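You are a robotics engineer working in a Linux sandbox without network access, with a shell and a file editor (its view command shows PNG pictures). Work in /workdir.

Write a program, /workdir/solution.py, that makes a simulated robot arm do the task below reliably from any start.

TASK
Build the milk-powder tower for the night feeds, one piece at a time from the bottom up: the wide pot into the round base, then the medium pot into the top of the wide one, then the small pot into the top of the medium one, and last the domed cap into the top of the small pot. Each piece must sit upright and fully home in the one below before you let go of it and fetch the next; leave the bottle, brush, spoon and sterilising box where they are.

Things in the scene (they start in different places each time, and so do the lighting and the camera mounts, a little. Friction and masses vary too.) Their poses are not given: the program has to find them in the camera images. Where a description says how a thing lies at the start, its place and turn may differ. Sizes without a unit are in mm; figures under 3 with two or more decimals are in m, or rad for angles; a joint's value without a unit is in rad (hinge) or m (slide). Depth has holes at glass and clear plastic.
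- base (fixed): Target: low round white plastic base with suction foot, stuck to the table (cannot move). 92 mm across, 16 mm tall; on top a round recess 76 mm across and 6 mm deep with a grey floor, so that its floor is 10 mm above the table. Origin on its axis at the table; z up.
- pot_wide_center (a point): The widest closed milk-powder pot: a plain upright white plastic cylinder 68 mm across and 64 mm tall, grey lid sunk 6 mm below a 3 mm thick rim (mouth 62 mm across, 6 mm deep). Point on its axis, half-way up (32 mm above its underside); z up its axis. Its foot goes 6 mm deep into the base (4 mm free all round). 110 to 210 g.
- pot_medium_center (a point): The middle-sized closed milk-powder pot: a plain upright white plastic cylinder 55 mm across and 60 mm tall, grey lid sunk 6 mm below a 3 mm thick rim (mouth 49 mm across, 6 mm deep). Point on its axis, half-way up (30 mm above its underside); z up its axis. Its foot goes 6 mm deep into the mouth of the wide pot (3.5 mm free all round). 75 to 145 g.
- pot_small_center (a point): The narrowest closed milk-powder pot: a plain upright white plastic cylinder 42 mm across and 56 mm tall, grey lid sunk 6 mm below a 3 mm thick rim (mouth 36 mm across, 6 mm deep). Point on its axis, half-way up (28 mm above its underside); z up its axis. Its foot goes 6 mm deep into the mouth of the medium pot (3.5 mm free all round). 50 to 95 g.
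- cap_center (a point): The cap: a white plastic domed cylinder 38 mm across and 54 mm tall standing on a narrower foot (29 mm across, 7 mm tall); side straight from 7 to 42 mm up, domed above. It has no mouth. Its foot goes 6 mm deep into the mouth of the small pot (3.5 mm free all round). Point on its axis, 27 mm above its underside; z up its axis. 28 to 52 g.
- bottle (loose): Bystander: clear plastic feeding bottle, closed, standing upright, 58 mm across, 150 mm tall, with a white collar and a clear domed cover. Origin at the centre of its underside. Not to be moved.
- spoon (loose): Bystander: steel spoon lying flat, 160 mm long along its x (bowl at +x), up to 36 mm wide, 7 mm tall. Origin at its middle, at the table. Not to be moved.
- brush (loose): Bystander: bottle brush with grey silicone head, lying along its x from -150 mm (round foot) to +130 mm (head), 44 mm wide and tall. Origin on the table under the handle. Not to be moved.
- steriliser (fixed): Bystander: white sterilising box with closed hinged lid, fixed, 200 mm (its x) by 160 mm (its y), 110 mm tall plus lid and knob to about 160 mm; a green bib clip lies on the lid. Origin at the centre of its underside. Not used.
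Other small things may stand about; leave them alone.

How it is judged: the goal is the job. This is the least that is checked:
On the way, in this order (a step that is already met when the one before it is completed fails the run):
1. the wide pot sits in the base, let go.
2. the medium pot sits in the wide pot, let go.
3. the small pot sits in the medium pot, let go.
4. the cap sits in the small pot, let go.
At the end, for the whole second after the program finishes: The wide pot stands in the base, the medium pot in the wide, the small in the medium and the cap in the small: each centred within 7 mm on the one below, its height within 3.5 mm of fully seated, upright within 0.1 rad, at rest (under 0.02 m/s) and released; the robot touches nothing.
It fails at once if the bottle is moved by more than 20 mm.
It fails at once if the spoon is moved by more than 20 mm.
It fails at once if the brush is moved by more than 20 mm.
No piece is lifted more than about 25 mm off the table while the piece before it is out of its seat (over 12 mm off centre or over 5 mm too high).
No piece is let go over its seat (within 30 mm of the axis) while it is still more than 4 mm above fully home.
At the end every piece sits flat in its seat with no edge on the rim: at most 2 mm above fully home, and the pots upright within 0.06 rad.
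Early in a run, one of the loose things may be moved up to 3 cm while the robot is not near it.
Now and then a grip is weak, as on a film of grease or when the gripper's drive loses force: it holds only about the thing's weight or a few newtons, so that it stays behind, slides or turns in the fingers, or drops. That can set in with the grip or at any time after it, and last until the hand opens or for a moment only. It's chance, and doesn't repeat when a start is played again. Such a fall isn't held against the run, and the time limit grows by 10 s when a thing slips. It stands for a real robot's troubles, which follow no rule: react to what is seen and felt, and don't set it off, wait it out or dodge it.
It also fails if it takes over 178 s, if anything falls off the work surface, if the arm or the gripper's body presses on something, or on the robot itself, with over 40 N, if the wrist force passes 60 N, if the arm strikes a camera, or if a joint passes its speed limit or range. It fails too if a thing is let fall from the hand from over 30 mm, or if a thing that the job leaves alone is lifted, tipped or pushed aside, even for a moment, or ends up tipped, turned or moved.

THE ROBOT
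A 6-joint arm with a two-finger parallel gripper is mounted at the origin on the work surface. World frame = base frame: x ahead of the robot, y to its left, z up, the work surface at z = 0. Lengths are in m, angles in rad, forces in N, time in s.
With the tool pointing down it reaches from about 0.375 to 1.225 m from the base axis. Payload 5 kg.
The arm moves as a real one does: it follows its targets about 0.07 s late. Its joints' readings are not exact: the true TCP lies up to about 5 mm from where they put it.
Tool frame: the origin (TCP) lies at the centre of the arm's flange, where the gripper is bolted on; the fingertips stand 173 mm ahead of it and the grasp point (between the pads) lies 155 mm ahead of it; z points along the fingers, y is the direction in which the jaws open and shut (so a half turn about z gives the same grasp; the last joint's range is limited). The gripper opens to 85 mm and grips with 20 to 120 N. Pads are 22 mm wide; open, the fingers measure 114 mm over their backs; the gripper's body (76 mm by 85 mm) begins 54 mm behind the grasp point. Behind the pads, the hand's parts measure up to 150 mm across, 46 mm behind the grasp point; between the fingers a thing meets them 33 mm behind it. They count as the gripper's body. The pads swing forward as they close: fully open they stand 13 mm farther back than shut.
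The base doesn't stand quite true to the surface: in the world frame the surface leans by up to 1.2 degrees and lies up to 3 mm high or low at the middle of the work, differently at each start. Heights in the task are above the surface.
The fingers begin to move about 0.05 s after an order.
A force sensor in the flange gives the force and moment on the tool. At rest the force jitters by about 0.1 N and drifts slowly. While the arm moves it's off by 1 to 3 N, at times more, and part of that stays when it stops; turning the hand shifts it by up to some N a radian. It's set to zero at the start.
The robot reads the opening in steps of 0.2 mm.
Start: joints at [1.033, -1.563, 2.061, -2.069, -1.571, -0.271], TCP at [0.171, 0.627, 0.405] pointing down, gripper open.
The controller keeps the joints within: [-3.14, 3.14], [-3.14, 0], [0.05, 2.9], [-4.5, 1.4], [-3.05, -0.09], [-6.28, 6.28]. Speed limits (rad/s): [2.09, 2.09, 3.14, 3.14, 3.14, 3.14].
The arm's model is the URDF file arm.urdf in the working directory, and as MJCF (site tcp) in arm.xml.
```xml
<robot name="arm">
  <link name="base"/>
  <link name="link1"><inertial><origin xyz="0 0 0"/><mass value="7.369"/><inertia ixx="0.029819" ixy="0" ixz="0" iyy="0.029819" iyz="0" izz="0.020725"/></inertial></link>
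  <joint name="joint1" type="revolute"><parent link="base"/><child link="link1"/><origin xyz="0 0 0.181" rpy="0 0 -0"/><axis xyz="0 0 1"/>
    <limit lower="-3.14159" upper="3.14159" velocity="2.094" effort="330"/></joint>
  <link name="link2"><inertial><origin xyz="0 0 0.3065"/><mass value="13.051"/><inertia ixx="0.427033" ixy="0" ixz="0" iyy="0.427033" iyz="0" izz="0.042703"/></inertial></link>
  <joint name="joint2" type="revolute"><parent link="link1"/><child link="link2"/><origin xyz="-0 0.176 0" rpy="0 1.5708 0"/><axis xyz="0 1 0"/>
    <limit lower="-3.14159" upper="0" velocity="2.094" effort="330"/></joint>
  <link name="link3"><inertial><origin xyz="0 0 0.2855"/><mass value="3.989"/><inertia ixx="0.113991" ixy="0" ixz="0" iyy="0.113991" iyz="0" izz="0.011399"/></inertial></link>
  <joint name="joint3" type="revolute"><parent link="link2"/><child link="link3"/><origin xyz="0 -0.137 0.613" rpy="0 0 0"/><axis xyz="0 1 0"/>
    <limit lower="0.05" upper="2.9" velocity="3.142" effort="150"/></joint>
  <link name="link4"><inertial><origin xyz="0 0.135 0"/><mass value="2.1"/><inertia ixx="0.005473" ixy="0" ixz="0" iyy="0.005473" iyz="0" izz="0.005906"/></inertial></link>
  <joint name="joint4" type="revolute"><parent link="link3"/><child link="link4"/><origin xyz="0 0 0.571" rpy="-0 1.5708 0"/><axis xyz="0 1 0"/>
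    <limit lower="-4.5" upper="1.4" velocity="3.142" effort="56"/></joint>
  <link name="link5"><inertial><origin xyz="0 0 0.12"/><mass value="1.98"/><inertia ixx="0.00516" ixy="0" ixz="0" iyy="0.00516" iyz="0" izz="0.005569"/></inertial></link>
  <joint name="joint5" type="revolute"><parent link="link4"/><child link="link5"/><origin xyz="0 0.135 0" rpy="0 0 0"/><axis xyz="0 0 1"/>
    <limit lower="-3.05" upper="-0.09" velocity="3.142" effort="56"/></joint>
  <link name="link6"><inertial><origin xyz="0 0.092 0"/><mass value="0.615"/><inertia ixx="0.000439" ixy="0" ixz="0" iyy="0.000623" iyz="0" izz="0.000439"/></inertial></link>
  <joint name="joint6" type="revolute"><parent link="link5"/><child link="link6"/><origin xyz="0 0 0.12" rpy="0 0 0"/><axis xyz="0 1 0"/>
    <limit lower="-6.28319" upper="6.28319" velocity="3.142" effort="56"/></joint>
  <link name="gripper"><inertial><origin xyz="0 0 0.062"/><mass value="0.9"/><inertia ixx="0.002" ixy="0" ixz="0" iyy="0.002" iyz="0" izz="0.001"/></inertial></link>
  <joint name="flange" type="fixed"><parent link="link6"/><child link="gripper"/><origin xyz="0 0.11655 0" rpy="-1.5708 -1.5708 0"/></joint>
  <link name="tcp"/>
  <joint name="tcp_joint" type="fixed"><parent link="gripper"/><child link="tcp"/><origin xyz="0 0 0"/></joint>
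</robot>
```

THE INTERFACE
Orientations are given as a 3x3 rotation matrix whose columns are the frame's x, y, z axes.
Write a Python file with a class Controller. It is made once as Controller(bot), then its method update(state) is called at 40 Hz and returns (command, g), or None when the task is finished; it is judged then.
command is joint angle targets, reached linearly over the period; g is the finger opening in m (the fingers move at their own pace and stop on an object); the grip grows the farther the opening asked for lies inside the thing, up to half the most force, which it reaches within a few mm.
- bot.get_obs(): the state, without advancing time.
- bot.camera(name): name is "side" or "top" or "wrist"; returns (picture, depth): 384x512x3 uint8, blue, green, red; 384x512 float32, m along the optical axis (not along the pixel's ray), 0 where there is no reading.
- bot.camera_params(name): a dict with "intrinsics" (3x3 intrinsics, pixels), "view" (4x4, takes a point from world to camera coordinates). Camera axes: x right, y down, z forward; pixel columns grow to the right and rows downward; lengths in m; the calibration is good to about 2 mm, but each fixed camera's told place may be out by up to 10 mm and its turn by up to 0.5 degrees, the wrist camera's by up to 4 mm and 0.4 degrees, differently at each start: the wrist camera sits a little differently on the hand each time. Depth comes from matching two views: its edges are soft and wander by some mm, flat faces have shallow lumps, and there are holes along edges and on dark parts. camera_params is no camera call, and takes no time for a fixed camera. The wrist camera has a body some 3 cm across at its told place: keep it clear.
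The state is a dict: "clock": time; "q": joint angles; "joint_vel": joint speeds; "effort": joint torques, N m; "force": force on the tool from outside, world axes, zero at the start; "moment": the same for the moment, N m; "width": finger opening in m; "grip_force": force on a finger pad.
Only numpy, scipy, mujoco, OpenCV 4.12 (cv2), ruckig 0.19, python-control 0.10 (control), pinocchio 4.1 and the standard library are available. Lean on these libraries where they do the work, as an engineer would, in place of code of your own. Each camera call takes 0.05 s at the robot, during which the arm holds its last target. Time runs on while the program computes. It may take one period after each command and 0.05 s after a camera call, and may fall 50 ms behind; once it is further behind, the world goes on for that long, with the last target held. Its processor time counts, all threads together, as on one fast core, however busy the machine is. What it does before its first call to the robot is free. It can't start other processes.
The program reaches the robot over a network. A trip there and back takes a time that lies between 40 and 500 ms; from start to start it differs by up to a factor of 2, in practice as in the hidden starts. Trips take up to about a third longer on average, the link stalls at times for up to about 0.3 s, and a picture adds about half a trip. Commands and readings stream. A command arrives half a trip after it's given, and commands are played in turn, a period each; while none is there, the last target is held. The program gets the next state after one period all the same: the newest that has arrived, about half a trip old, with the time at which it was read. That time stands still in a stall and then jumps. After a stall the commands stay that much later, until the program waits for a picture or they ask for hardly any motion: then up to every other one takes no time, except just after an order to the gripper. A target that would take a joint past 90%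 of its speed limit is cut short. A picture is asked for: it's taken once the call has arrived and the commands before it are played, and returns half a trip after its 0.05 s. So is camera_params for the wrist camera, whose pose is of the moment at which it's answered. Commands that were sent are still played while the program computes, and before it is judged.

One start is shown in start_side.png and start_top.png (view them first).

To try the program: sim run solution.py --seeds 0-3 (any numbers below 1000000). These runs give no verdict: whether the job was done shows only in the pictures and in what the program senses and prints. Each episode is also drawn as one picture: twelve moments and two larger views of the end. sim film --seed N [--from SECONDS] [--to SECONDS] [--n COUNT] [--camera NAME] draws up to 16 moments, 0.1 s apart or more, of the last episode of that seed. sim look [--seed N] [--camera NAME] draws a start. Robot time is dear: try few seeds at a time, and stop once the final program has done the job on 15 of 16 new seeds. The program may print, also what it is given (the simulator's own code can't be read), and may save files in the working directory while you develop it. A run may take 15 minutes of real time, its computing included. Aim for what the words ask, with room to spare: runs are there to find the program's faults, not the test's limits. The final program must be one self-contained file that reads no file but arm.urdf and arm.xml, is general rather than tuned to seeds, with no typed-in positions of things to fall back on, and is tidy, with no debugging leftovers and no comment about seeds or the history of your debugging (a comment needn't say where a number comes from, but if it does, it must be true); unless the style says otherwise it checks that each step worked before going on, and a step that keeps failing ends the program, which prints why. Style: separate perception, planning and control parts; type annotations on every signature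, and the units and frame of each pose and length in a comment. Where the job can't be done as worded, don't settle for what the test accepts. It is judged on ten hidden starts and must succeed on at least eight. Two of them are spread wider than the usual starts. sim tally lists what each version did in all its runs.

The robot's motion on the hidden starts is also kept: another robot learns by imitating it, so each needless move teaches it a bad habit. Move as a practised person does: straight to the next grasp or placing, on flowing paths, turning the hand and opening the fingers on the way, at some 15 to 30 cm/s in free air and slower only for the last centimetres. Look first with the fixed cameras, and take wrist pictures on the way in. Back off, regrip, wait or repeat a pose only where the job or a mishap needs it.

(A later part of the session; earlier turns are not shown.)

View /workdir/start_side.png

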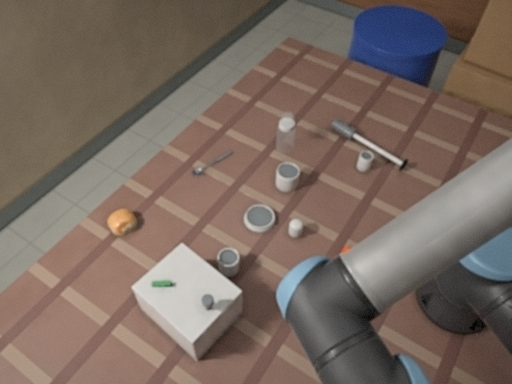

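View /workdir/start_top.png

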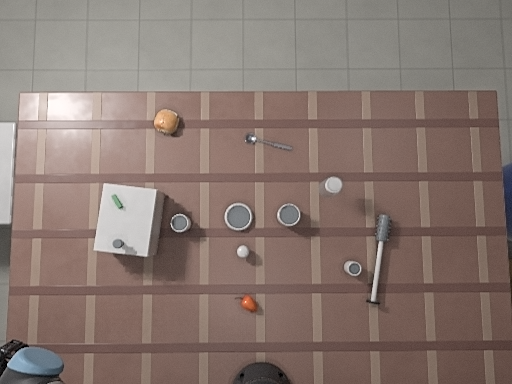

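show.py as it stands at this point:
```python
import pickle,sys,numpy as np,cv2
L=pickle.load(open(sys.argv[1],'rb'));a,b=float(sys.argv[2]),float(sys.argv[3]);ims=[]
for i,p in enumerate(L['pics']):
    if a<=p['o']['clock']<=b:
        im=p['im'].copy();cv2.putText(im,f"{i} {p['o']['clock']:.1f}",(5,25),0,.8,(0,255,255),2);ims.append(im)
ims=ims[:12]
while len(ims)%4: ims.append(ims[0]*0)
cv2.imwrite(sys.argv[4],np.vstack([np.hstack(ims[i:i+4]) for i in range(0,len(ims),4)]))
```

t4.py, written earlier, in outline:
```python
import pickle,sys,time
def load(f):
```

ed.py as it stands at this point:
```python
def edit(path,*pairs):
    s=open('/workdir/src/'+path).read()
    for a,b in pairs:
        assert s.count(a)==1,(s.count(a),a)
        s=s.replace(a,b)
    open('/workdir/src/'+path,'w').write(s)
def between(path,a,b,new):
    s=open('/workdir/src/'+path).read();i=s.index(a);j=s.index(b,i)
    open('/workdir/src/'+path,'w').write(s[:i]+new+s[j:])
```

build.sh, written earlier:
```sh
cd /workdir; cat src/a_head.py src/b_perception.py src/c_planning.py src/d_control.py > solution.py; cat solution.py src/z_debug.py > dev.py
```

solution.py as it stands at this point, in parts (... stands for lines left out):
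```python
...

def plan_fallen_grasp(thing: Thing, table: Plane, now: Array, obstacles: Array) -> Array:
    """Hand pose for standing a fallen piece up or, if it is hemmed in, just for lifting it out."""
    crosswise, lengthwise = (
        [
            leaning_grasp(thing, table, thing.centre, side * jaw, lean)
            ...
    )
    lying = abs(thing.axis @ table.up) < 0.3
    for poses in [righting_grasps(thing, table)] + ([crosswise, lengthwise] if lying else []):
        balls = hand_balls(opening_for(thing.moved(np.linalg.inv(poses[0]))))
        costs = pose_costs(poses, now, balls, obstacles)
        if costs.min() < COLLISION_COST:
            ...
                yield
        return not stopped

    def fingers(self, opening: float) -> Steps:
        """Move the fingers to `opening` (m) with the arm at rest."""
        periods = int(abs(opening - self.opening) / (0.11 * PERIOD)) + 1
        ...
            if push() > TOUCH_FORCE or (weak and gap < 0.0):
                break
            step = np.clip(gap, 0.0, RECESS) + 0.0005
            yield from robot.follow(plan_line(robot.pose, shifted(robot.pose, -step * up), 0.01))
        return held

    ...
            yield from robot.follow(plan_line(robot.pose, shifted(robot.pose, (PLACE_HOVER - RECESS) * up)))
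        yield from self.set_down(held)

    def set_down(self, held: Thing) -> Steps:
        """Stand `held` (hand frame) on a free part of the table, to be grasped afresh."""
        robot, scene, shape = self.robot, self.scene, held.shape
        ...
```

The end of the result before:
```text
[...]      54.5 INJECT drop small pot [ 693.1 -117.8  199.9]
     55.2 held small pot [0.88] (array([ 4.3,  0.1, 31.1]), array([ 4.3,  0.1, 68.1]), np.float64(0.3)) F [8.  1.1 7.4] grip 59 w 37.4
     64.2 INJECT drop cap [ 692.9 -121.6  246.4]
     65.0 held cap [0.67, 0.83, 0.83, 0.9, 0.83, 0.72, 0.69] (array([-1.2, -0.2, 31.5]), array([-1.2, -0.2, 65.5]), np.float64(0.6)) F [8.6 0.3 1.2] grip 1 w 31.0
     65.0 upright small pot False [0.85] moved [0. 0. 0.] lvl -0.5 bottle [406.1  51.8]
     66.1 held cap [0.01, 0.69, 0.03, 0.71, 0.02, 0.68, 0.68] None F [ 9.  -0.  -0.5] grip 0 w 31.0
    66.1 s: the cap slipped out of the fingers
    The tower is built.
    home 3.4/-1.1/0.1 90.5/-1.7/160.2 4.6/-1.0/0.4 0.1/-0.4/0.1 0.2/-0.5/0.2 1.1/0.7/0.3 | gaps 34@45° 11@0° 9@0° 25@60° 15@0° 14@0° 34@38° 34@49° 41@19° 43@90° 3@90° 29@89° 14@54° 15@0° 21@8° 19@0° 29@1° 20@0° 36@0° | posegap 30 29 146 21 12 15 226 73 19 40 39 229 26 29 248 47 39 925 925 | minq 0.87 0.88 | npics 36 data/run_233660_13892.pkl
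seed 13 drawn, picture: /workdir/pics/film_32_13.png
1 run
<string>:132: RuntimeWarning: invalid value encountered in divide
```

```bash
cd /workdir; python show.py data/run_233660_13892.pkl 27 44 pics/a.png; cat > t7.py <<'E'
from t4 import *
L,view=load('data/run_233660_13892.pkl');S=Scene(view(0)[0])
for i,p in enumerate(L['pics']):
    if p['name']=='wrist' and p['o']['clock']<45:
        v,h=view(i);T=S.table=fit_table(v,S.table);hh=T.height(v.points);d=np.linalg.norm(v.points[...,:2]-h[:2,3],axis=-1);m=v.valid&(abs(hh)<.01)
        print(i,round(p['o']['clock'],1),'z under hand %.1f'%(T.lift(h[:2,3])[2]*1e3),T.up,'centroid dist %.2f'%np.linalg.norm(T.point[:2]-h[:2,3]),'near resid %.1f n %d'%(np.median(hh[m&(d<.12)])*1e3,(m&(d<.12)).sum()),'F',p['o']['force'][2].round(1),'hz %.1f'%(h[2,3]*1e3))
E
python t7.py
```

View /workdir/pics/a.png

```text
1 4.4 z under hand 4.3 [ 0.003 -0.001  1.   ] centroid dist 0.01 near resid 0.0 n 20961 F 0.9 hz 125.5
3 8.1 z under hand 2.9 [0.004 0.    1.   ] centroid dist 0.03 near resid 0.1 n 23585 F 0.7 hz 89.9
4 9.4 z under hand 2.8 [ 0.004 -0.     1.   ] centroid dist 0.01 near resid 0.0 n 20231 F -0.2 hz 127.9
5 11.2 z under hand 5.5 [0.007 0.003 1.   ] centroid dist 0.02 near resid 0.0 n 23228 F 0.4 hz 114.6
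7 15.5 z under hand 2.7 [0.008 0.003 1.   ] centroid dist 0.02 near resid 0.1 n 15924 F 0.4 hz 142.7
8 16.8 z under hand 2.8 [0.007 0.003 1.   ] centroid dist 0.03 near resid 0.0 n 14135 F 0.4 hz 180.8
9 18.3 z under hand 2.8 [0.011 0.003 1.   ] centroid dist 0.02 near resid 0.1 n 20466 F 0.3 hz 126.7
10 20.0 z under hand 3.4 [0.012 0.    1.   ] centroid dist 0.10 near resid 0.1 n 14826 F 0.4 hz 109.0
11 23.3 z under hand 3.6 [ 0.012 -0.     1.   ] centroid dist 0.09 near resid -0.0 n 14791 F -1.8 hz 103.6
13 28.2 z under hand 3.1 [0.007 0.002 1.   ] centroid dist 0.02 near resid 0.0 n 24346 F -2.4 hz 67.3
14 29.7 z under hand 2.9 [0.008 0.002 1.   ] centroid dist 0.05 near resid 0.0 n 29937 F -3.9 hz 33.9
15 30.5 z under hand 3.0 [0.008 0.001 1.   ] centroid dist 0.05 near resid -0.0 n 29856 F -3.5 hz 33.3
16 31.3 z under hand 2.8 [0.008 0.001 1.   ] centroid dist 0.05 near resid 0.0 n 29750 F 2.2 hz 32.8
17 33.8 z under hand 5.5 [ 0.012 -0.001  1.   ] centroid dist 0.09 near resid 0.0 n 16230 F -0.4 hz 89.6
18 34.3 z under hand 5.4 [ 0.013 -0.001  1.   ] centroid dist 0.09 near resid 0.0 n 16170 F -0.7 hz 89.6
20 38.5 z under hand 3.3 [0.007 0.002 1.   ] centroid dist 0.03 near resid 0.0 n 20314 F -3.3 hz 82.8
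21 40.1 z under hand 2.1 [0.01  0.003 1.   ] centroid dist 0.02 near resid 0.0 n 26601 F 20.5 hz 48.2
22 42.2 z under hand 4.9 [0.012 0.001 1.   ] centroid dist 0.01 near resid 0.0 n 23977 F 0.3 hz 117.0
```

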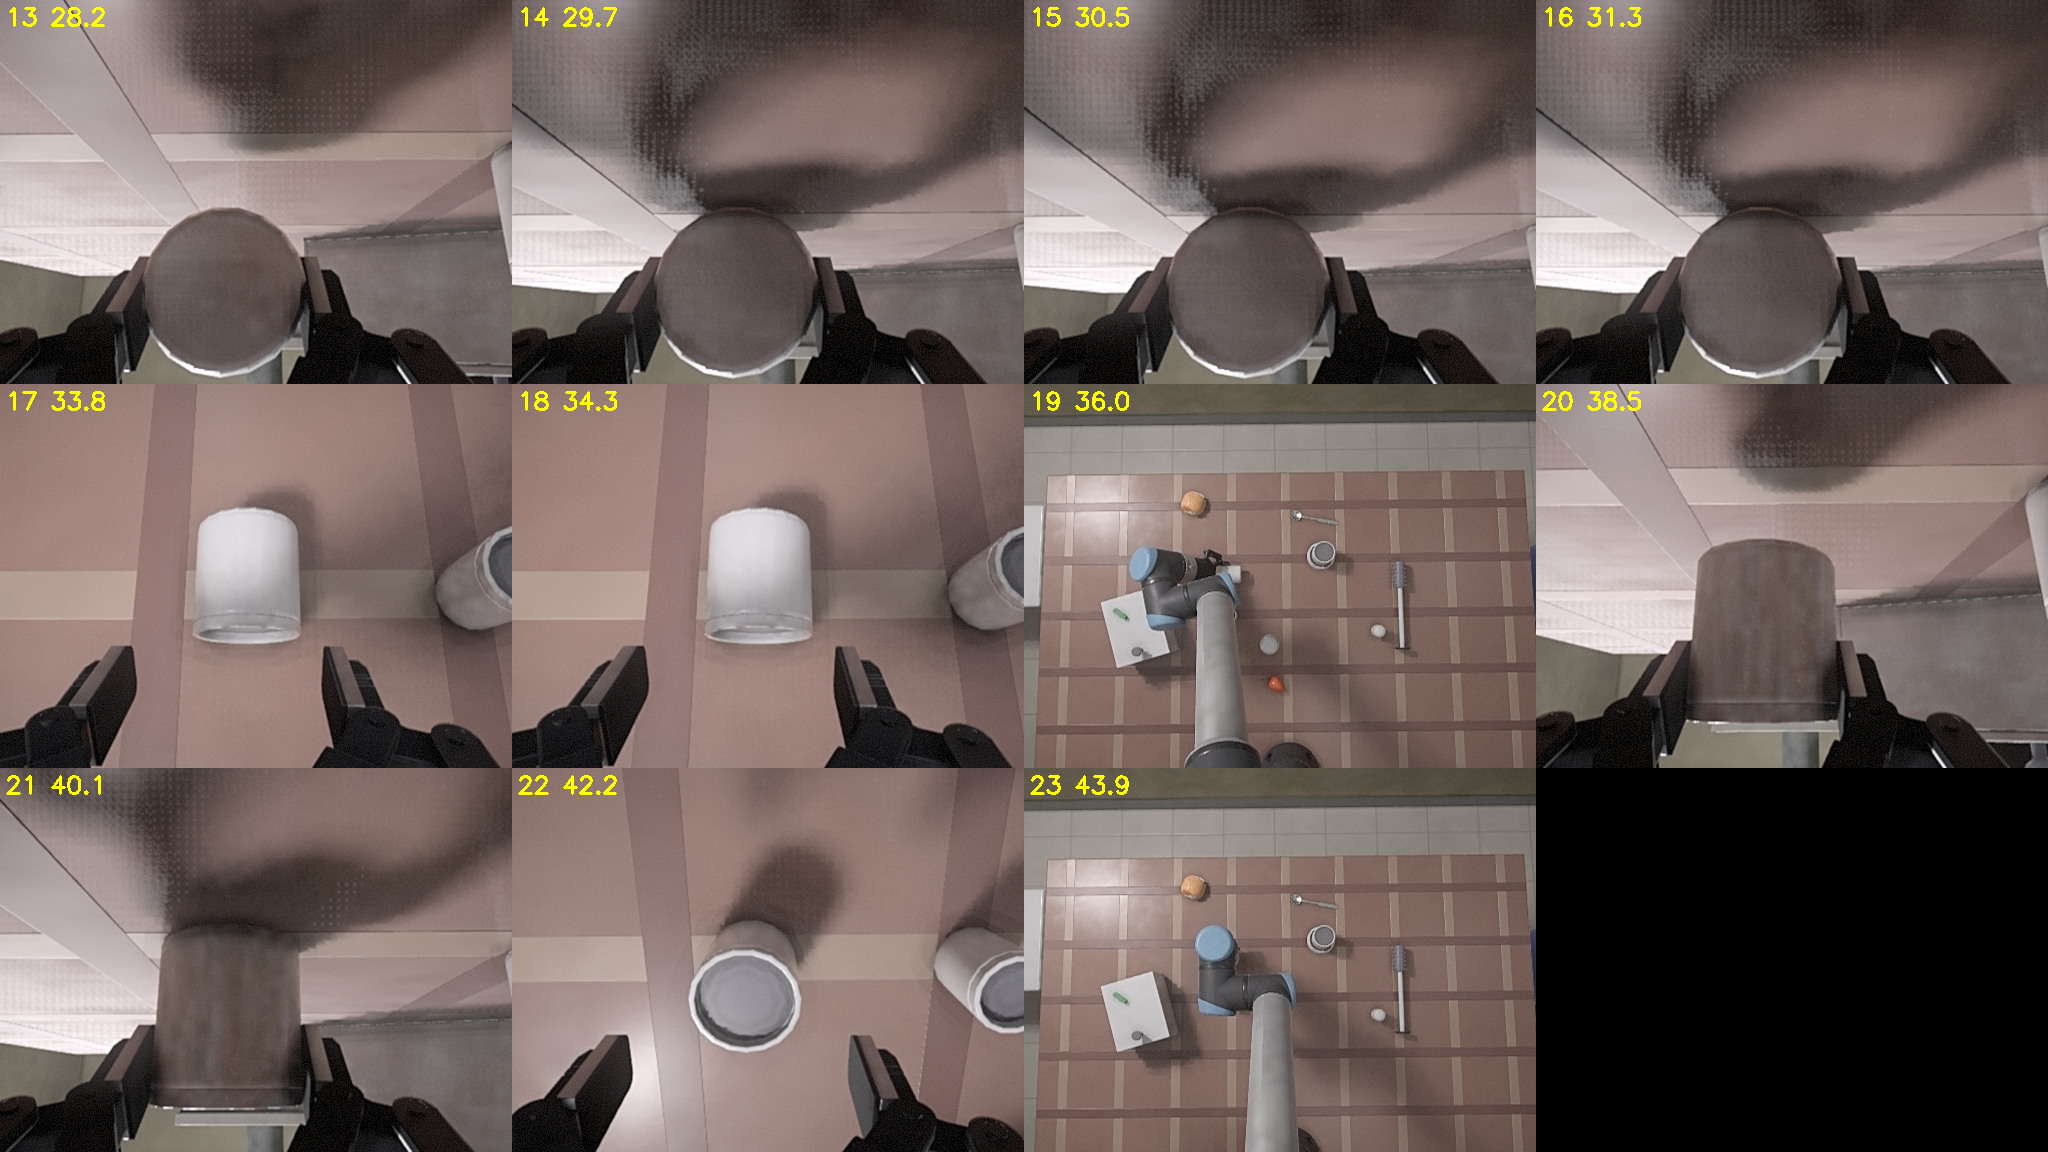

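```bash
cd /workdir; python - <<'E'
from ed import *
between('c_planning.py',"    crosswise, lengthwise = (","        balls = hand_balls(opening_for(thing.moved",'''    families = [righting_grasps(thing, table)]
    if abs(thing.axis @ table.up) < 0.3:  # lying: take it across its middle, or else end to end
        for jaw in (unit(np.cross(thing.axis, table.up)), thing.axis):
            families.append([
                leaning_grasp(thing, table, thing.centre, side * jaw, lean)
                for side, lean in product((-1, 1), (0.0, -0.25, 0.25, -0.5, 0.5))
            ])
    for poses in families:
''')
between('d_control.py',"    def seat(","    def set_down(",'''    def home(self) -> Thing:
        """Where the next piece belongs, by the latest sight of the top of the tower."""
        below = self.scene.things[TOWER[self.built - 1]]
        return Thing(TOWER[self.built], below.at(below.shape.floor), below.axis)

    def seat(self, held: Thing) -> Steps:
        """Carry `held` (hand frame) to the tower, seat it, and let go once it is seen to be home."""
        robot, scene = self.robot, self.scene
        below, up = TOWER[self.built - 1], scene.table.up
        obstacles = scene.obstacles(TOWER[: self.built + 1])
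        pose = best_spin(carry_pose(held, robot.pose, self.home()), self.home(), robot.pose, obstacles)
        yield from self.carry(held, shifted(pose, PLACE_HOVER * up))
        stepped_back = False
        for _ in range(4):
            view, held = self.look_in_hand(held)
            if not is_home(held.moved(robot.pose), scene.things[below]):  # it may have slid in
                scene.track_wrist(view)
                if not scene.measure_upright(view, robot.pose, below, scene.level_of(self.built - 1)):
                    if stepped_back:
                        yield from self.set_down(held)
                        self.tower_in_doubt = True
                        raise Mishap(f"the {below.name} is not in its place")
                    stepped_back = True  # the carried piece may hide the seat
                    yield from robot.nudge(0.03 * (up - robot.pose[:3, 0]))
                    continue
                if not fingers_clear_rim(held):
                    break
                hover = shifted(carry_pose(held, robot.pose, self.home()), PLACE_HOVER * up)
                askew = angle_between(hover[:3, 2], robot.pose[:3, 2]) > 0.1
                if askew or hover[2, 3] > robot.pose[2, 3] + 0.018:  # it has turned or slid far
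                    yield from robot.follow(plan_line(robot.pose, hover))
                    continue
                held = yield from self.lower(held, self.home())
            if is_home(held.moved(robot.pose), scene.things[below]):
                yield from self.let_go(held)
                self.built += 1
                return
            self.report(f"the {held.shape.name} did not go home")
            yield from robot.fingers(grip_width(held) - SQUEEZE)
            yield from robot.nudge((PLACE_HOVER - RECESS) * up)
        yield from self.set_down(held)

''')
edit('d_control.py',("    def fingers(",'''    def nudge(self, offset: Array, end_speed: float = CRUISE_SPEED) -> Steps:
        """Move the hand straight by `offset` (m, world); `end_speed` in m/s."""
        yield from self.follow(plan_line(self.pose, shifted(self.pose, offset), end_speed))

    def fingers('''),
("yield from robot.follow(plan_line(robot.pose, shifted(robot.pose, -step * up), 0.01))","yield from robot.nudge(-step * up, 0.01)"))
E
sh build.sh; python -m black --version; python -m pyflakes --version; wc -l solution.py; awk 'length>110{print FILENAME":"NR": "$0}' solution.py; sed -n '/^class Scene/,/^# Planning/p' solution.py
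```

```bash
cd /workdir; sed -n '/^class Builder/,$p' solution.py
```

```text
4.1.0 Python 3.13.15 on Linux
1421 solution.py
solution.py:595:             fits = [fit for fit in fits if self._is_above_table(fit) and fit_quality(view, points, fit) > GOOD_FIT]
solution.py:662:                     rows.append([*(thing.at(height) + lean * thing.shape.radius * Z_AXIS), thing.shape.radius])
solution.py:935:         late = origin + span * [share + 0.4, share + 0.4, 0.7] + swerve * sideways + (second + handle) * Z_AXIS
solution.py:1214:             still = self.is_standing(shape) or np.linalg.norm(scene.things[shape].centre - before.centre) < 0.004
class Scene:
    """What is known of the table and the things on it, world frame, m."""

    def __init__(self, view: View) -> None:
        """Survey the work from the overhead camera."""
        self.table = fit_table(view, Plane(np.zeros(3), Z_AXIS))
        self.overhead_table = self.table  # as the overhead camera has it
        self.overhead_shift = np.zeros(2)  # xy, from the overhead camera's places to the arm's
        self.landmarks = [WIDE, BASE]  # their first wrist measurements set that shift
        self.things: dict[Shape, Thing] = {}
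        self.surroundings: dict[Shape, Array] = {}  # obstacles in each piece's last wrist view
        self.clutter = np.zeros((0, 3))  # x, y and height of everything that is left alone
        bottle = spot_bottle_anywhere(view, self.table)
        if bottle is None:
            raise TaskFailure("the bottle is not to be seen, so no path is known to be safe")
        self.bottle = bottle  # xy
        missing = [shape for shape in TOWER if not self.spot(view, shape, WORK_CENTRE, WORK_HALF)]
        for shape in missing:
            if shape is BASE or not self.spot_stray(view, shape, []):
                raise TaskFailure(f"the {shape.name} is not to be seen")
        points, _ = self._overhead_points(view)
        self.clutter = self._cells(points[self._unexplained(points, None, 0.024)])
        self.flat_clutter = self._grey_patches(view)  # the same for what depth misses: the spoon

    def _stand(self, shape: Shape, xy: Array) -> None:
        """Note that the shape stands upright on the table at world `xy` (m)."""
        self.things[shape] = Thing(shape, self.table.lift(xy), self.table.up)

    def _unexplained(self, points: Array, ignoring: Optional[Shape], margin: float) -> Array:
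        """Mask of the points (n, 3) farther than `margin` m from the bottle and known things."""
        free = np.linalg.norm(points[:, :2] - self.bottle, axis=1) > BOTTLE_RADIUS + margin
        for thing in self.things.values():
            if thing.shape is not ignoring:
                free &= surface_distance(thing, points) > margin
        return free

    def _overhead_points(self, view: View) -> tuple[Array, Array]:
        """World points (m) of an overhead view that stand out of the table, with their colours."""
        heights = self.overhead_table.height(view.points)
        raised = ndimage.binary_opening(view.valid & (heights > 0.012), np.ones((2, 2)))
        raised &= np.hypot(view.points[..., 0], view.points[..., 1]) > 0.25  # the arm's pedestal
        raised &= ~ndimage.binary_dilation(view.valid & (heights > 0.22), iterations=3)  # the arm
        points = self.table.lift(view.points[raised][:, :2] + self.overhead_shift, heights[raised])
        return points, view.picture[::2, ::2][raised].astype(float)

    def _cells(self, points: Array) -> Array:
        """Rows of x, y and height (m): the highest of the world points in each 15 mm cell."""
        points = points[np.argsort(-points[:, 2])]
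        points = points[np.unique(np.round(points[:, :2] / 0.015) @ [1, 1j], return_index=True)[1]]
        return np.c_[points[:, :2], self.table.height(points)]

    def _grey_patches(self, view: View) -> Array:
        """Cells (see `_cells`) at table height that are much greyer than the table's cloth."""
        level = view.valid & (np.abs(self.table.height(view.points)) < 0.012)
        saturation = cv2.cvtColor(view.picture, cv2.COLOR_BGR2HSV)[::2, ::2, 1]
        points = view.points[level & (saturation < 0.5 * np.median(saturation[level]))]
        return self._cells(points[self._unexplained(points, None, 0.024)])

    def spot(self, view: View, shape: Shape, near: Array, half: float) -> bool:
        """Look from overhead for the upright shape within `half` m of world xy `near`."""
        shift = self.overhead_shift
        taken = [thing.foot[:2] - shift for thing in self.things.values() if thing.shape is not shape]
        grid = square_grid(near - shift, half, 0.003)
        place = spot_from_above(view, shape, self.overhead_table, grid, taken)
        if place is not None:
            self._stand(shape, place + shift)
        return place is not None

    def spot_stray(self, view: View, shape: Shape, tried: list[Array]) -> bool:
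        """Take the largest colourless lump that is new, and not near a `tried` xy, for the shape."""
        points, colours = self._overhead_points(view)
        keep = self._unexplained(points, shape, 0.012)
        keep &= (self.table.height(points) < 0.09) & (colours.min(axis=1) > 0.7 * colours.max(axis=1))
        places = points[keep, :2]
        for known, reach in ((self.clutter[:, :2], 0.014), (tried, 0.04)):
            if len(known) and len(places):
                places = places[cdist(places, known).min(axis=1) > reach]
        if len(places) < 12:
            return False
        neighbours = cdist(places, places) < 0.025
        lump = neighbours[neighbours.sum(axis=1).argmax()]
        if lump.sum() >= 12:
            self._stand(shape, places[lump].mean(axis=0))
        return bool(lump.sum() >= 12)

    def expect_fallen(self, shape: Shape, storey: int) -> None:
        """Guess that the piece came down under where it was last held: on the table or the tower."""
        place, top = self.things[shape].centre[:2], self.things[TOWER[storey - 1]]
        on_tower = np.linalg.norm(place - top.foot[:2]) < top.shape.radius + shape.radius / 2
        self.things[shape] = Thing(shape, self.level_of(storey if on_tower else 0).lift(place), self.table.up)

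    def level_of(self, storey: int) -> Plane:
        """The plane on which part number `storey` of the tower stands."""
        if storey == 0:
            return self.table
        below = self.things[TOWER[storey - 1]]
        return Plane(below.at(below.shape.floor), self.table.up)

    def track_overhead(self, view: View, loose: Iterable[Shape]) -> None:
        """Follow the bottle and the loose pieces, where the arm does not hide them."""
        bottle = spot_bottle(view, self.overhead_table, self.bottle - self.overhead_shift)
        if bottle is not None:
            self.bottle = bottle + self.overhead_shift
        for shape in loose:
            self.spot(view, shape, self.things[shape].foot[:2], 0.08)

    def track_wrist(self, view: View) -> None:
        """Take the table, and the bottle if it shows, from a wrist view."""
        self.table = fit_table(view, self.table)
        bottle = spot_bottle(view, self.table, self.bottle)
        if bottle is not None:
            self.bottle = bottle

    def _beyond_hand(self, view: View, hand: Array) -> Array:
        """Mask of the view's points that are neither table nor fingers; `hand` is its pose."""
        local = transform(np.linalg.inv(hand), view.points)
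        fingers = (local[..., 2] < 0.022) & (np.abs(local[..., 0]) < 0.03)
        return view.valid & ~fingers & (self.table.height(view.points) > 0.003)

    def measure_upright(self, view: View, hand: Array, shape: Shape, level: Plane) -> bool:
        """Measure the shape, upright on `level` near where it was, in a wrist view."""
        before = self.things[shape]
        grid = square_grid(before.foot[:2], 0.11, 0.002)
        score = match_disc(view, shape, level, grid, 0.004)
        score[np.linalg.norm(grid - before.foot[:2], axis=-1) > 0.06] = -1.0
        guess = Thing(shape, level.lift(grid.reshape(-1, 2)[score.argmax()]), level.up)
        points = view.points[self._beyond_hand(view, hand)]
        points = points[level.height(points) > (0.003 if shape is BASE else 0.009)]
        thing = fit_shape(points, guess, may_tilt=False)
        if fit_quality(view, points, thing) < GOOD_FIT or abs(level.height(thing.foot)) > 0.0035:
            return False
        if shape in self.landmarks:
            self.landmarks.remove(shape)
            self._realign((thing.foot - before.foot)[:2])
            self.track_wrist(view)
        self.things[shape] = thing
        return True

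    def _realign(self, shift: Array) -> None:
        """Move all that the overhead camera has placed by `shift` (world xy, m)."""
        self.overhead_shift = self.overhead_shift + shift
        self.bottle = self.bottle + shift
        self.clutter[:, :2] += shift
        self.flat_clutter[:, :2] += shift
        for shape, thing in self.things.items():
            self._stand(shape, thing.foot[:2] + shift)

    def _is_above_table(self, thing: Thing) -> bool:
        """Whether no part of the thing reaches into the table."""
        radius, height = outline(thing.shape).T
        rise = thing.axis @ self.table.up
        lowest = (height * rise - radius * np.sqrt(max(1 - rise**2, 0.0))).min()
        return bool(self.table.height(thing.foot) + lowest > -0.003)

    def measure_any_way_up(self, view: View, hand: Array, shape: Shape) -> bool:
        """Measure the shape in a wrist view, whether it stands, leans or lies."""
        before = self.things[shape]
        mask = self._beyond_hand(view, hand)
        mask[mask] = self._unexplained(view.points[mask], shape, 0.004)
        points = view.points[mask]
        if before.axis @ self.table.up > 0.99:  # most often it stands just where it was left
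            fit = fit_shape(points, before, may_tilt=True)
            if fit_quality(view, points, fit) > 0.93 and self._is_above_table(fit):
                self.things[shape] = fit
                return True
        if len(self.clutter):  # part the piece from whatever it may have rolled against
            distance, nearest = KDTree(self.clutter[:, :2]).query(points[:, :2])
            mask[mask] = (distance > 0.012) | (self.table.height(points) > self.clutter[nearest, 2] + 0.03)
        labels, count = ndimage.label(ndimage.binary_opening(mask, np.ones((3, 3))))
        lumps = [view.points[labels == label] for label in range(1, count + 1)]
        lumps = [lump for lump in lumps if len(lump) > 200]
        lumps.sort(key=lambda lump: np.linalg.norm(lump.mean(axis=0) - before.centre))
        up, (first, second) = self.table.up, across(self.table.up)
        level_axes = [np.cos(a) * first + np.sin(a) * second for a in np.arange(8) * np.pi / 4]
        for lump in lumps[:3]:
            heights = self.table.height(lump)
            top = np.percentile(heights, 97)
            crown = lump[heights > top - 0.012, :2].mean(axis=0)
            fits = []
            for axis in [before.axis, up, -up] + level_axes:
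                drop = shape.height / 2 if abs(axis @ up) > 0.5 else shape.radius
                foot = self.table.lift(crown, top - drop) - axis * shape.height / 2
                fits.append(fit_shape(points, Thing(shape, foot, axis), may_tilt=True))
            fits = [fit for fit in fits if self._is_above_table(fit) and fit_quality(view, points, fit) > GOOD_FIT]
            if fits:
                self.things[shape] = min(fits, key=lambda fit: misfit(fit, lump))
                return True
        return False

    def measure_held(self, view: View, hand: Array, expected: Thing) -> Optional[Thing]:
        """The piece between the pads, hand frame like `expected`; it may have slid or turned."""
        shape, half_width = expected.shape, grip_width(expected) / 2
        local = transform(np.linalg.inv(hand), view.points[view.valid])
        fingers = (np.abs(local[:, 1]) > half_width - 0.004) & (np.abs(local[:, 0]) < 0.02)
        fingers = (fingers & (local[:, 2] < 0.022)) | (local[:, 2] < -0.034)
        local = local[~fingers & (np.abs(local[:, 1]) < half_width + 0.004)]
        local = local[self.table.height(transform(hand, local)) > 0.003]

        def confirmed(guess: Thing) -> Optional[Thing]:
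            """The fit that starts from this guess, if the picture bears it out."""
            fit = fit_shape(local, guess, may_tilt=True)
            good = fit_quality(view, transform(hand, local), fit.moved(hand)) > GOOD_FIT
            return fit if good and abs(fit.centre[1]) < 0.004 else None

        held = confirmed(expected)
        sample = thinned(local[np.linalg.norm(local, axis=1) < 0.085], 200)
        if held is not None or len(sample) < 50:
            return held
        guesses = []
        for angle, x, z in product(np.radians(np.arange(0, 360, 12)), (-0.016, -0.008, 0, 0.008, 0.016),
                                   np.arange(0.0, 0.05, 0.006)):
            axis = np.array([np.sin(angle), 0.0, np.cos(angle)])
            guesses.append(Thing(shape, np.array([x, 0.0, z]) - axis * shape.height / 2, axis))
        guesses.sort(key=lambda guess: misfit(guess, sample, 0.006))
        fits = [fit for fit in map(confirmed, guesses[:6]) if fit is not None]
        return min(fits, key=lambda fit: misfit(fit, sample), default=None)

    def _posts(self, cells: Array, radius: float) -> Array:
        """Obstacles (see `obstacles`) of the given radius (m) for cells (see `_cells`)."""
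        tops = self.table.lift(cells[:, :2], cells[:, 2])[:, 2]
        return np.c_[cells[:, :2], np.full(len(cells), radius), tops]

    def map_surroundings(self, view: View, hand: Array, shape: Shape) -> None:
        """Note what a wrist view shows standing round the shape, which was just measured in it."""
        thing = self.things[shape]
        mask = self._beyond_hand(view, hand) & (self.table.height(view.points) > 0.005)
        mask[mask] = surface_distance(thing, view.points[mask]) > 0.008
        cells = self._cells(view.points[ndimage.binary_erosion(mask, iterations=2)])
        self.surroundings[shape] = self._posts(cells, 0.004)

    def obstacles_for_grasp(self, shape: Shape) -> Array:
        """Obstacles for grasping the shape; close to it, wrist views overrule the overhead one."""
        thing, known = self.things[shape], self.obstacles([shape])
        if shape not in self.surroundings:
            return known
        replaced = (known[:, 2] < 0.01) & (np.linalg.norm(known[:, :2] - thing.centre[:2], axis=1) < 0.06)
        return np.vstack([known[~replaced], self.surroundings[shape]])

    def obstacles_on_table(self, shape: Shape) -> Array:
        """Obstacles for setting the shape down, flat things included."""
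        return np.vstack([self.obstacles([shape]), self._posts(self.flat_clutter, 0.012)])

    def obstacles(self, without: Iterable[Shape] = ()) -> Array:
        """Upright cylinders round all but the named things: rows of x, y, radius, top z (m, world)."""
        rows = [[*self.table.lift(self.bottle, BOTTLE_HEIGHT), BOTTLE_RADIUS + 0.008]]
        rows.append([0.0, 0.0, PEDESTAL_HEIGHT, PEDESTAL_RADIUS])
        for thing in self.things.values():
            if thing.shape not in without:
                lean = np.linalg.norm(thing.axis[:2])
                for height in (0.0, thing.shape.height) if lean > 0.2 else (thing.shape.height,):
                    rows.append([*(thing.at(height) + lean * thing.shape.radius * Z_AXIS), thing.shape.radius])
        return np.vstack([np.array(rows)[:, [0, 1, 3, 2]], self._posts(self.clutter, 0.009)])


# ======================================================================================
# Planning
python3.13: No module named black
```

```text
class Builder:
    """The task: fetch and seat each piece in turn, checking every step and mending mishaps."""

    def __init__(self, robot: Robot) -> None:
        self.robot = robot
        self.parked = robot.pose  # hand pose that leaves the overhead view free
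        self.scene = Scene(robot.look_overhead())
        self.built = 1  # how many parts of TOWER stand in place
        self.tower_in_doubt = False  # whether it may have been knocked
        self.lead = np.zeros(3)  # m, world: straight travel owed before the next transit curves

    def run(self) -> Steps:
        """Build the whole tower, or raise TaskFailure."""
        attempts = dict.fromkeys(TOWER, 0)
        while self.built < len(TOWER):
            shape = TOWER[self.built]
            attempts[shape] += 1
            if attempts[shape] > ATTEMPTS:
                raise TaskFailure(f"the {shape.name} is still not seated after {ATTEMPTS} tries")
            try:
                yield from self.stack(shape)
                if self.built == len(TOWER):
                    yield from self.check_tower()
            except Mishap as mishap:
                self.report(str(mishap))
                yield from self.take_stock(shape)

    def stack(self, shape: Shape) -> Steps:
        """One try at the piece: seat it or, if it has fallen over, stand it up again."""
        held = yield from self.pick(shape)
        if fingers_clear_rim(held):
            yield from self.seat(held)
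        else:
            yield from self.set_down(held)

    # ---- moving about ----

    def travel(self, goal: Array, opening: float) -> Steps:
        """Take the empty hand to the pose, setting the opening (m) on the way."""
        robot = self.robot
        balls = hand_balls(max(opening, robot.opening))
        path = plan_transit(robot.pose, goal, self.lead, balls, self.scene.obstacles())
        self.lead = np.zeros(3)
        yield from robot.follow(path, opening)

    def carry(self, held: Thing, goal: Array) -> Steps:
        """Take `held` (hand frame) to the hand pose; a Mishap if it is lost on the way."""
        robot, shape = self.robot, held.shape
        balls = hand_balls(grip_width(held), held)
        path = plan_transit(robot.pose, goal, self.lead, balls, self.scene.obstacles([shape]))
        self.lead = np.zeros(3)

        def lost() -> bool:
            """Whether the fingers have shut past the piece; until then, note where it is."""
            if not self.is_empty(held):
                self.scene.things[shape] = held.moved(robot.arm.hand(robot.state["q"]))
            return self.is_empty(held)

        if not (yield from robot.follow(path, stop=lost)):
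            raise self.dropped(shape)

    def is_gripped(self, held: Thing) -> bool:
        """Whether the fingers press on something as wide as `held` (hand frame)."""
        state = self.robot.state
        return abs(state["width"] - grip_width(held)) < 0.004 and state["grip_force"] > 12.0

    def is_empty(self, held: Thing) -> bool:
        """Whether the fingers, set to squeeze `held` (hand frame), meet nothing."""
        state = self.robot.state
        return state["width"] < grip_width(held) - SQUEEZE + 0.0015 and state["grip_force"] < 3.0

    def dropped(self, shape: Shape) -> Mishap:
        """Note that the piece is somewhere under where it was last held."""
        things = self.scene.things
        self.scene.expect_fallen(shape, self.built)
        near_tower = np.linalg.norm((things[shape].foot - things[BASE].foot)[:2]) < 0.09
        self.tower_in_doubt = bool(near_tower) and self.built > 1
        return Mishap(f"the {shape.name} slipped out of the fingers")

    # ---- finding and picking ----

    def is_standing(self, shape: Shape) -> bool:
        """Whether the piece, as last seen, is upright enough to be taken from above."""
        return angle_between(self.scene.things[shape].axis, self.scene.table.up) < 0.45

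    def plan_pick(self, shape: Shape) -> tuple[Array, Thing]:
        """Hand pose for grasping the piece as last seen, and the piece in that hand frame."""
        thing, now = self.scene.things[shape], self.robot.pose
        obstacles = self.scene.obstacles_for_grasp(shape)
        if self.is_standing(shape):
            grasp = plan_grasp(thing, now, obstacles)
        else:
            grasp = plan_fallen_grasp(thing, self.scene.table, now, obstacles)
        return grasp, thing.moved(np.linalg.inv(grasp))

    def look_at(self, shape: Shape) -> bool:
        """Measure the piece from where the hand is; says whether it was found."""
        scene, pose = self.scene, self.robot.pose
        view = self.robot.look_wrist()
        scene.track_wrist(view)
        found = scene.measure_upright(view, pose, shape, scene.table)
        if not (found or scene.measure_any_way_up(view, pose, shape)):
            return False
        scene.map_surroundings(view, pose, shape)
        return True

    def lines_up(self, shape: Shape, grasp: Array) -> bool:
        """Whether the hand hovers so that it can go on to the grasp pose in one descent."""
        offset = transform(np.linalg.inv(grasp), self.robot.pose[:3, 3])
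        twist = Rotation.from_matrix(grasp[:3, :3].T @ self.robot.pose[:3, :3]).magnitude()
        aside, turned = (0.055, 0.55) if self.is_standing(shape) else (0.015, 0.2)
        return bool(np.hypot(*offset[:2]) < aside and -0.13 < offset[2] < -0.058 and twist < turned)

    def pick(self, shape: Shape) -> Steps:
        """Grasp the piece after a look on the way in; returns it in the hand frame."""
        robot, scene = self.robot, self.scene
        grasp, held = self.plan_pick(shape)
        for _ in range(4):
            if not self.lines_up(shape, grasp):
                standoff = PICK_HOVER + shape.height - shape.grasp_height
                yield from self.travel(shifted(grasp, -standoff * grasp[:3, 2]), opening_for(held))
            before = scene.things[shape]
            if not self.look_at(shape):
                raise Mishap(f"the {shape.name} is not where it was")
            grasp, held = self.plan_pick(shape)
            still = self.is_standing(shape) or np.linalg.norm(scene.things[shape].centre - before.centre) < 0.004
            if still and self.lines_up(shape, grasp):
                break
        else:
            raise Mishap(f"the {shape.name} does not lie still")

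        resting = robot.state["force"]

        def blocked() -> bool:
            """Whether something pushes on the hand."""
            return bool(np.linalg.norm(robot.state["force"] - resting) > JAM_FORCE)

        self.lead = -WITHDRAWAL * grasp[:3, 2]
        path = plan_descent(robot.pose, grasp, grasp[:3, 2], WITHDRAWAL, 0.06)
        if not (yield from robot.follow(path, opening_for(held), blocked)):
            raise Mishap(f"the fingers met something on the way to the {shape.name}")
        yield from robot.fingers(grip_width(held) - SQUEEZE)
        scene.track_overhead(robot.look_overhead(), TOWER[self.built + 1 :])  # while the grip builds
        if not (yield from robot.wait_for(lambda: self.is_gripped(held), 0.5)):
            yield from robot.fingers(opening_for(held))
            raise Mishap(f"the grip on the {shape.name} did not take")
        self.lead = 0.8 * WITHDRAWAL * scene.table.up
        return held

    # ---- placing ----

    def look_in_hand(self, held: Thing) -> tuple[View, Thing]:
        """A wrist view, and the carried piece as it now sits in the hand frame."""
        robot = self.robot
        view = robot.look_wrist()
        seen = self.scene.measure_held(view, robot.pose, held)
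        if seen is None and (self.is_empty(held) or robot.state["grip_force"] < 1.0):
            raise self.dropped(held.shape)
        return view, seen or held

    def lower(self, held: Thing, target: Thing) -> Steps:
        """Lower `held` (hand frame) onto `target` till it touches; returns it as then seen."""
        robot, up = self.robot, self.scene.table.up
        resting = robot.state["force"]

        def push() -> float:
            """Upward force (N) on the hand since the hover."""
            return float((robot.state["force"] - resting) @ up)

        firm = robot.state["grip_force"] > 45.0
        eased = robot.state["width"] + EASE if firm else robot.opening
        goal = shifted(carry_pose(held, robot.pose, target), -PRESS * up)
        path = plan_descent(robot.pose, goal, -up, 0.018, 0.022)
        yield from robot.follow(path, eased, stop=lambda: push() > JAM_FORCE)
        for _ in range(3):
            _, held = self.look_in_hand(held)
            gap = (held.moved(robot.pose).centre - target.centre) @ up
            weak = not firm or robot.state["grip_force"] < 8.0  # then it slides and little is felt
            if push() > TOUCH_FORCE or (weak and gap < 0.0):
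                break
            step = np.clip(gap, 0.0, RECESS) + 0.0005
            yield from robot.nudge(-step * up, 0.01)
        return held

    def let_go(self, held: Thing) -> Steps:
        """Open the fingers on `held` (hand frame), which stands on something."""
        robot = self.robot
        self.scene.things[held.shape] = held.moved(robot.pose)
        yield from robot.fingers(opening_for(held))
        self.lead = -WITHDRAWAL * robot.pose[:3, 2]

    def home(self) -> Thing:
        """Where the next piece belongs, by the latest sight of the top of the tower."""
        below = self.scene.things[TOWER[self.built - 1]]
        return Thing(TOWER[self.built], below.at(below.shape.floor), below.axis)

    def seat(self, held: Thing) -> Steps:
        """Carry `held` (hand frame) to the tower, seat it, and let go once it is seen to be home."""
        robot, scene = self.robot, self.scene
        below, up = TOWER[self.built - 1], scene.table.up
        obstacles = scene.obstacles(TOWER[: self.built + 1])
        pose = best_spin(carry_pose(held, robot.pose, self.home()), self.home(), robot.pose, obstacles)
        yield from self.carry(held, shifted(pose, PLACE_HOVER * up))
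        stepped_back = False
        for _ in range(4):
            view, held = self.look_in_hand(held)
            if not is_home(held.moved(robot.pose), scene.things[below]):  # it may have slid in
                scene.track_wrist(view)
                if not scene.measure_upright(view, robot.pose, below, scene.level_of(self.built - 1)):
                    if stepped_back:
                        yield from self.set_down(held)
                        self.tower_in_doubt = True
                        raise Mishap(f"the {below.name} is not in its place")
                    stepped_back = True  # the carried piece may hide the seat
                    yield from robot.nudge(0.03 * (up - robot.pose[:3, 0]))
                    continue
                if not fingers_clear_rim(held):
                    break
                hover = shifted(carry_pose(held, robot.pose, self.home()), PLACE_HOVER * up)
                askew = angle_between(hover[:3, 2], robot.pose[:3, 2]) > 0.1
                if askew or hover[2, 3] > robot.pose[2, 3] + 0.018:  # it has turned or slid far
                    yield from robot.follow(plan_line(robot.pose, hover))
                    continue
                held = yield from self.lower(held, self.home())
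            if is_home(held.moved(robot.pose), scene.things[below]):
                yield from self.let_go(held)
                self.built += 1
                return
            self.report(f"the {held.shape.name} did not go home")
            yield from robot.fingers(grip_width(held) - SQUEEZE)
            yield from robot.nudge((PLACE_HOVER - RECESS) * up)
        yield from self.set_down(held)

    def set_down(self, held: Thing) -> Steps:
        """Stand `held` (hand frame) on a free part of the table, to be grasped afresh."""
        robot, scene, shape = self.robot, self.scene, held.shape
        self.report(f"setting the {shape.name} down to take it afresh")
        for _ in range(3):  # again only if it turns in the fingers on the way
            target = plan_setting_down(held, robot.pose, scene.table, scene.obstacles_on_table(shape))
            hover = shifted(carry_pose(held, robot.pose, target), PLACE_HOVER * scene.table.up)
            yield from self.carry(held, hover)
            view, held = self.look_in_hand(held)
            if angle_between(held.moved(robot.pose).axis, target.axis) < 0.1:
                break
        else:
            raise TaskFailure(f"the {shape.name} keeps turning in the fingers")
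        scene.track_wrist(view)
        rise = scene.table.height(target.centre)
        rise -= shape.height / 2 if target.axis @ scene.table.up > 0.5 else shape.radius
        held = yield from self.lower(held, Thing(shape, target.foot - rise * scene.table.up, target.axis))
        yield from self.let_go(held)

    # ---- checking and mending ----

    def inspect(self, shape: Shape) -> Steps:
        """Hover over where the piece should be and measure it; says whether it was found."""
        robot, scene = self.robot, self.scene
        thing, up = scene.things[shape], scene.table.up
        standing = Thing(shape, thing.centre - up * shape.height / 2, up)
        grasp = plan_grasp(standing, robot.pose, scene.obstacles(TOWER[1 : self.built] + (shape,)))
        hover = shifted(grasp, (PICK_HOVER + shape.height - shape.grasp_height) * up)
        while approach_gaps(hover[None], hand_balls(FULL_OPENING), scene.obstacles()).min() < 0.015:
            hover = shifted(hover, 0.01 * up)
        yield from self.travel(hover, opening_for(standing.moved(np.linalg.inv(grasp))))
        return self.look_at(shape)

    def find(self, shape: Shape) -> Steps:
        """Find the piece with the wrist camera, led by the overhead one if it has strayed."""
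        robot, scene = self.robot, self.scene
        tried: list[Array] = []
        found = yield from self.inspect(shape)
        for _ in range(4):
            if found or shape is BASE:
                break
            if not scene.spot_stray(robot.look_overhead(), shape, tried):
                yield from self.travel(self.parked, robot.opening)
                if not scene.spot_stray(robot.look_overhead(), shape, tried):
                    break
            tried = tried[-1:] + [scene.things[shape].foot[:2]]
            found = yield from self.inspect(shape)
        if not found:
            raise TaskFailure(f"the {shape.name} cannot be found")

    def check_tower(self) -> Steps:
        """Look at the top of the tower, and strike off the pieces that are out of their seats."""
        things = self.scene.things
        self.tower_in_doubt = False
        while True:
            shape = TOWER[self.built - 1]
            yield from self.find(shape)
            if shape is BASE or is_home(things[shape], things[TOWER[self.built - 2]]):
                return
            self.report(f"the {shape.name} is out of its seat")
            self.built -= 1

    def take_stock(self, shape: Shape) -> Steps:
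        """After a mishap with the piece, find it, and check the tower if that may have suffered."""
        things = self.scene.things
        yield from self.find(shape)
        if is_home(things[shape], things[TOWER[self.built - 1]]):
            self.built += 1
            self.tower_in_doubt = False
        elif self.tower_in_doubt and self.scene.table.height(things[shape].centre) < 0.05:
            yield from self.check_tower()

    def report(self, message: str) -> None:
        """Print what was noticed, with the time in s."""
        print(f"{self.robot.state['clock']:.1f} s: {message}")


class Controller:
    """Entry point: steps the builder once per control period."""

    def __init__(self, bot: Any) -> None:
        self.robot = Robot(bot)
        self.steps = self.job()

    def job(self) -> Steps:
        """The whole job, reporting how it ended."""
        try:
            yield from Builder(self.robot).run()
            print("The tower is built.")
        except TaskFailure as failure:
            print(f"Stopped: {failure}.")

    def update(self, state: State) -> Optional[tuple[Array, float]]:
        """Joint targets (rad) and finger opening (m) for this period, or None when finished."""
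        self.robot.state = state
        try:
            next(self.steps)
        except StopIteration:
            return None
        return self.robot.q, self.robot.opening
```

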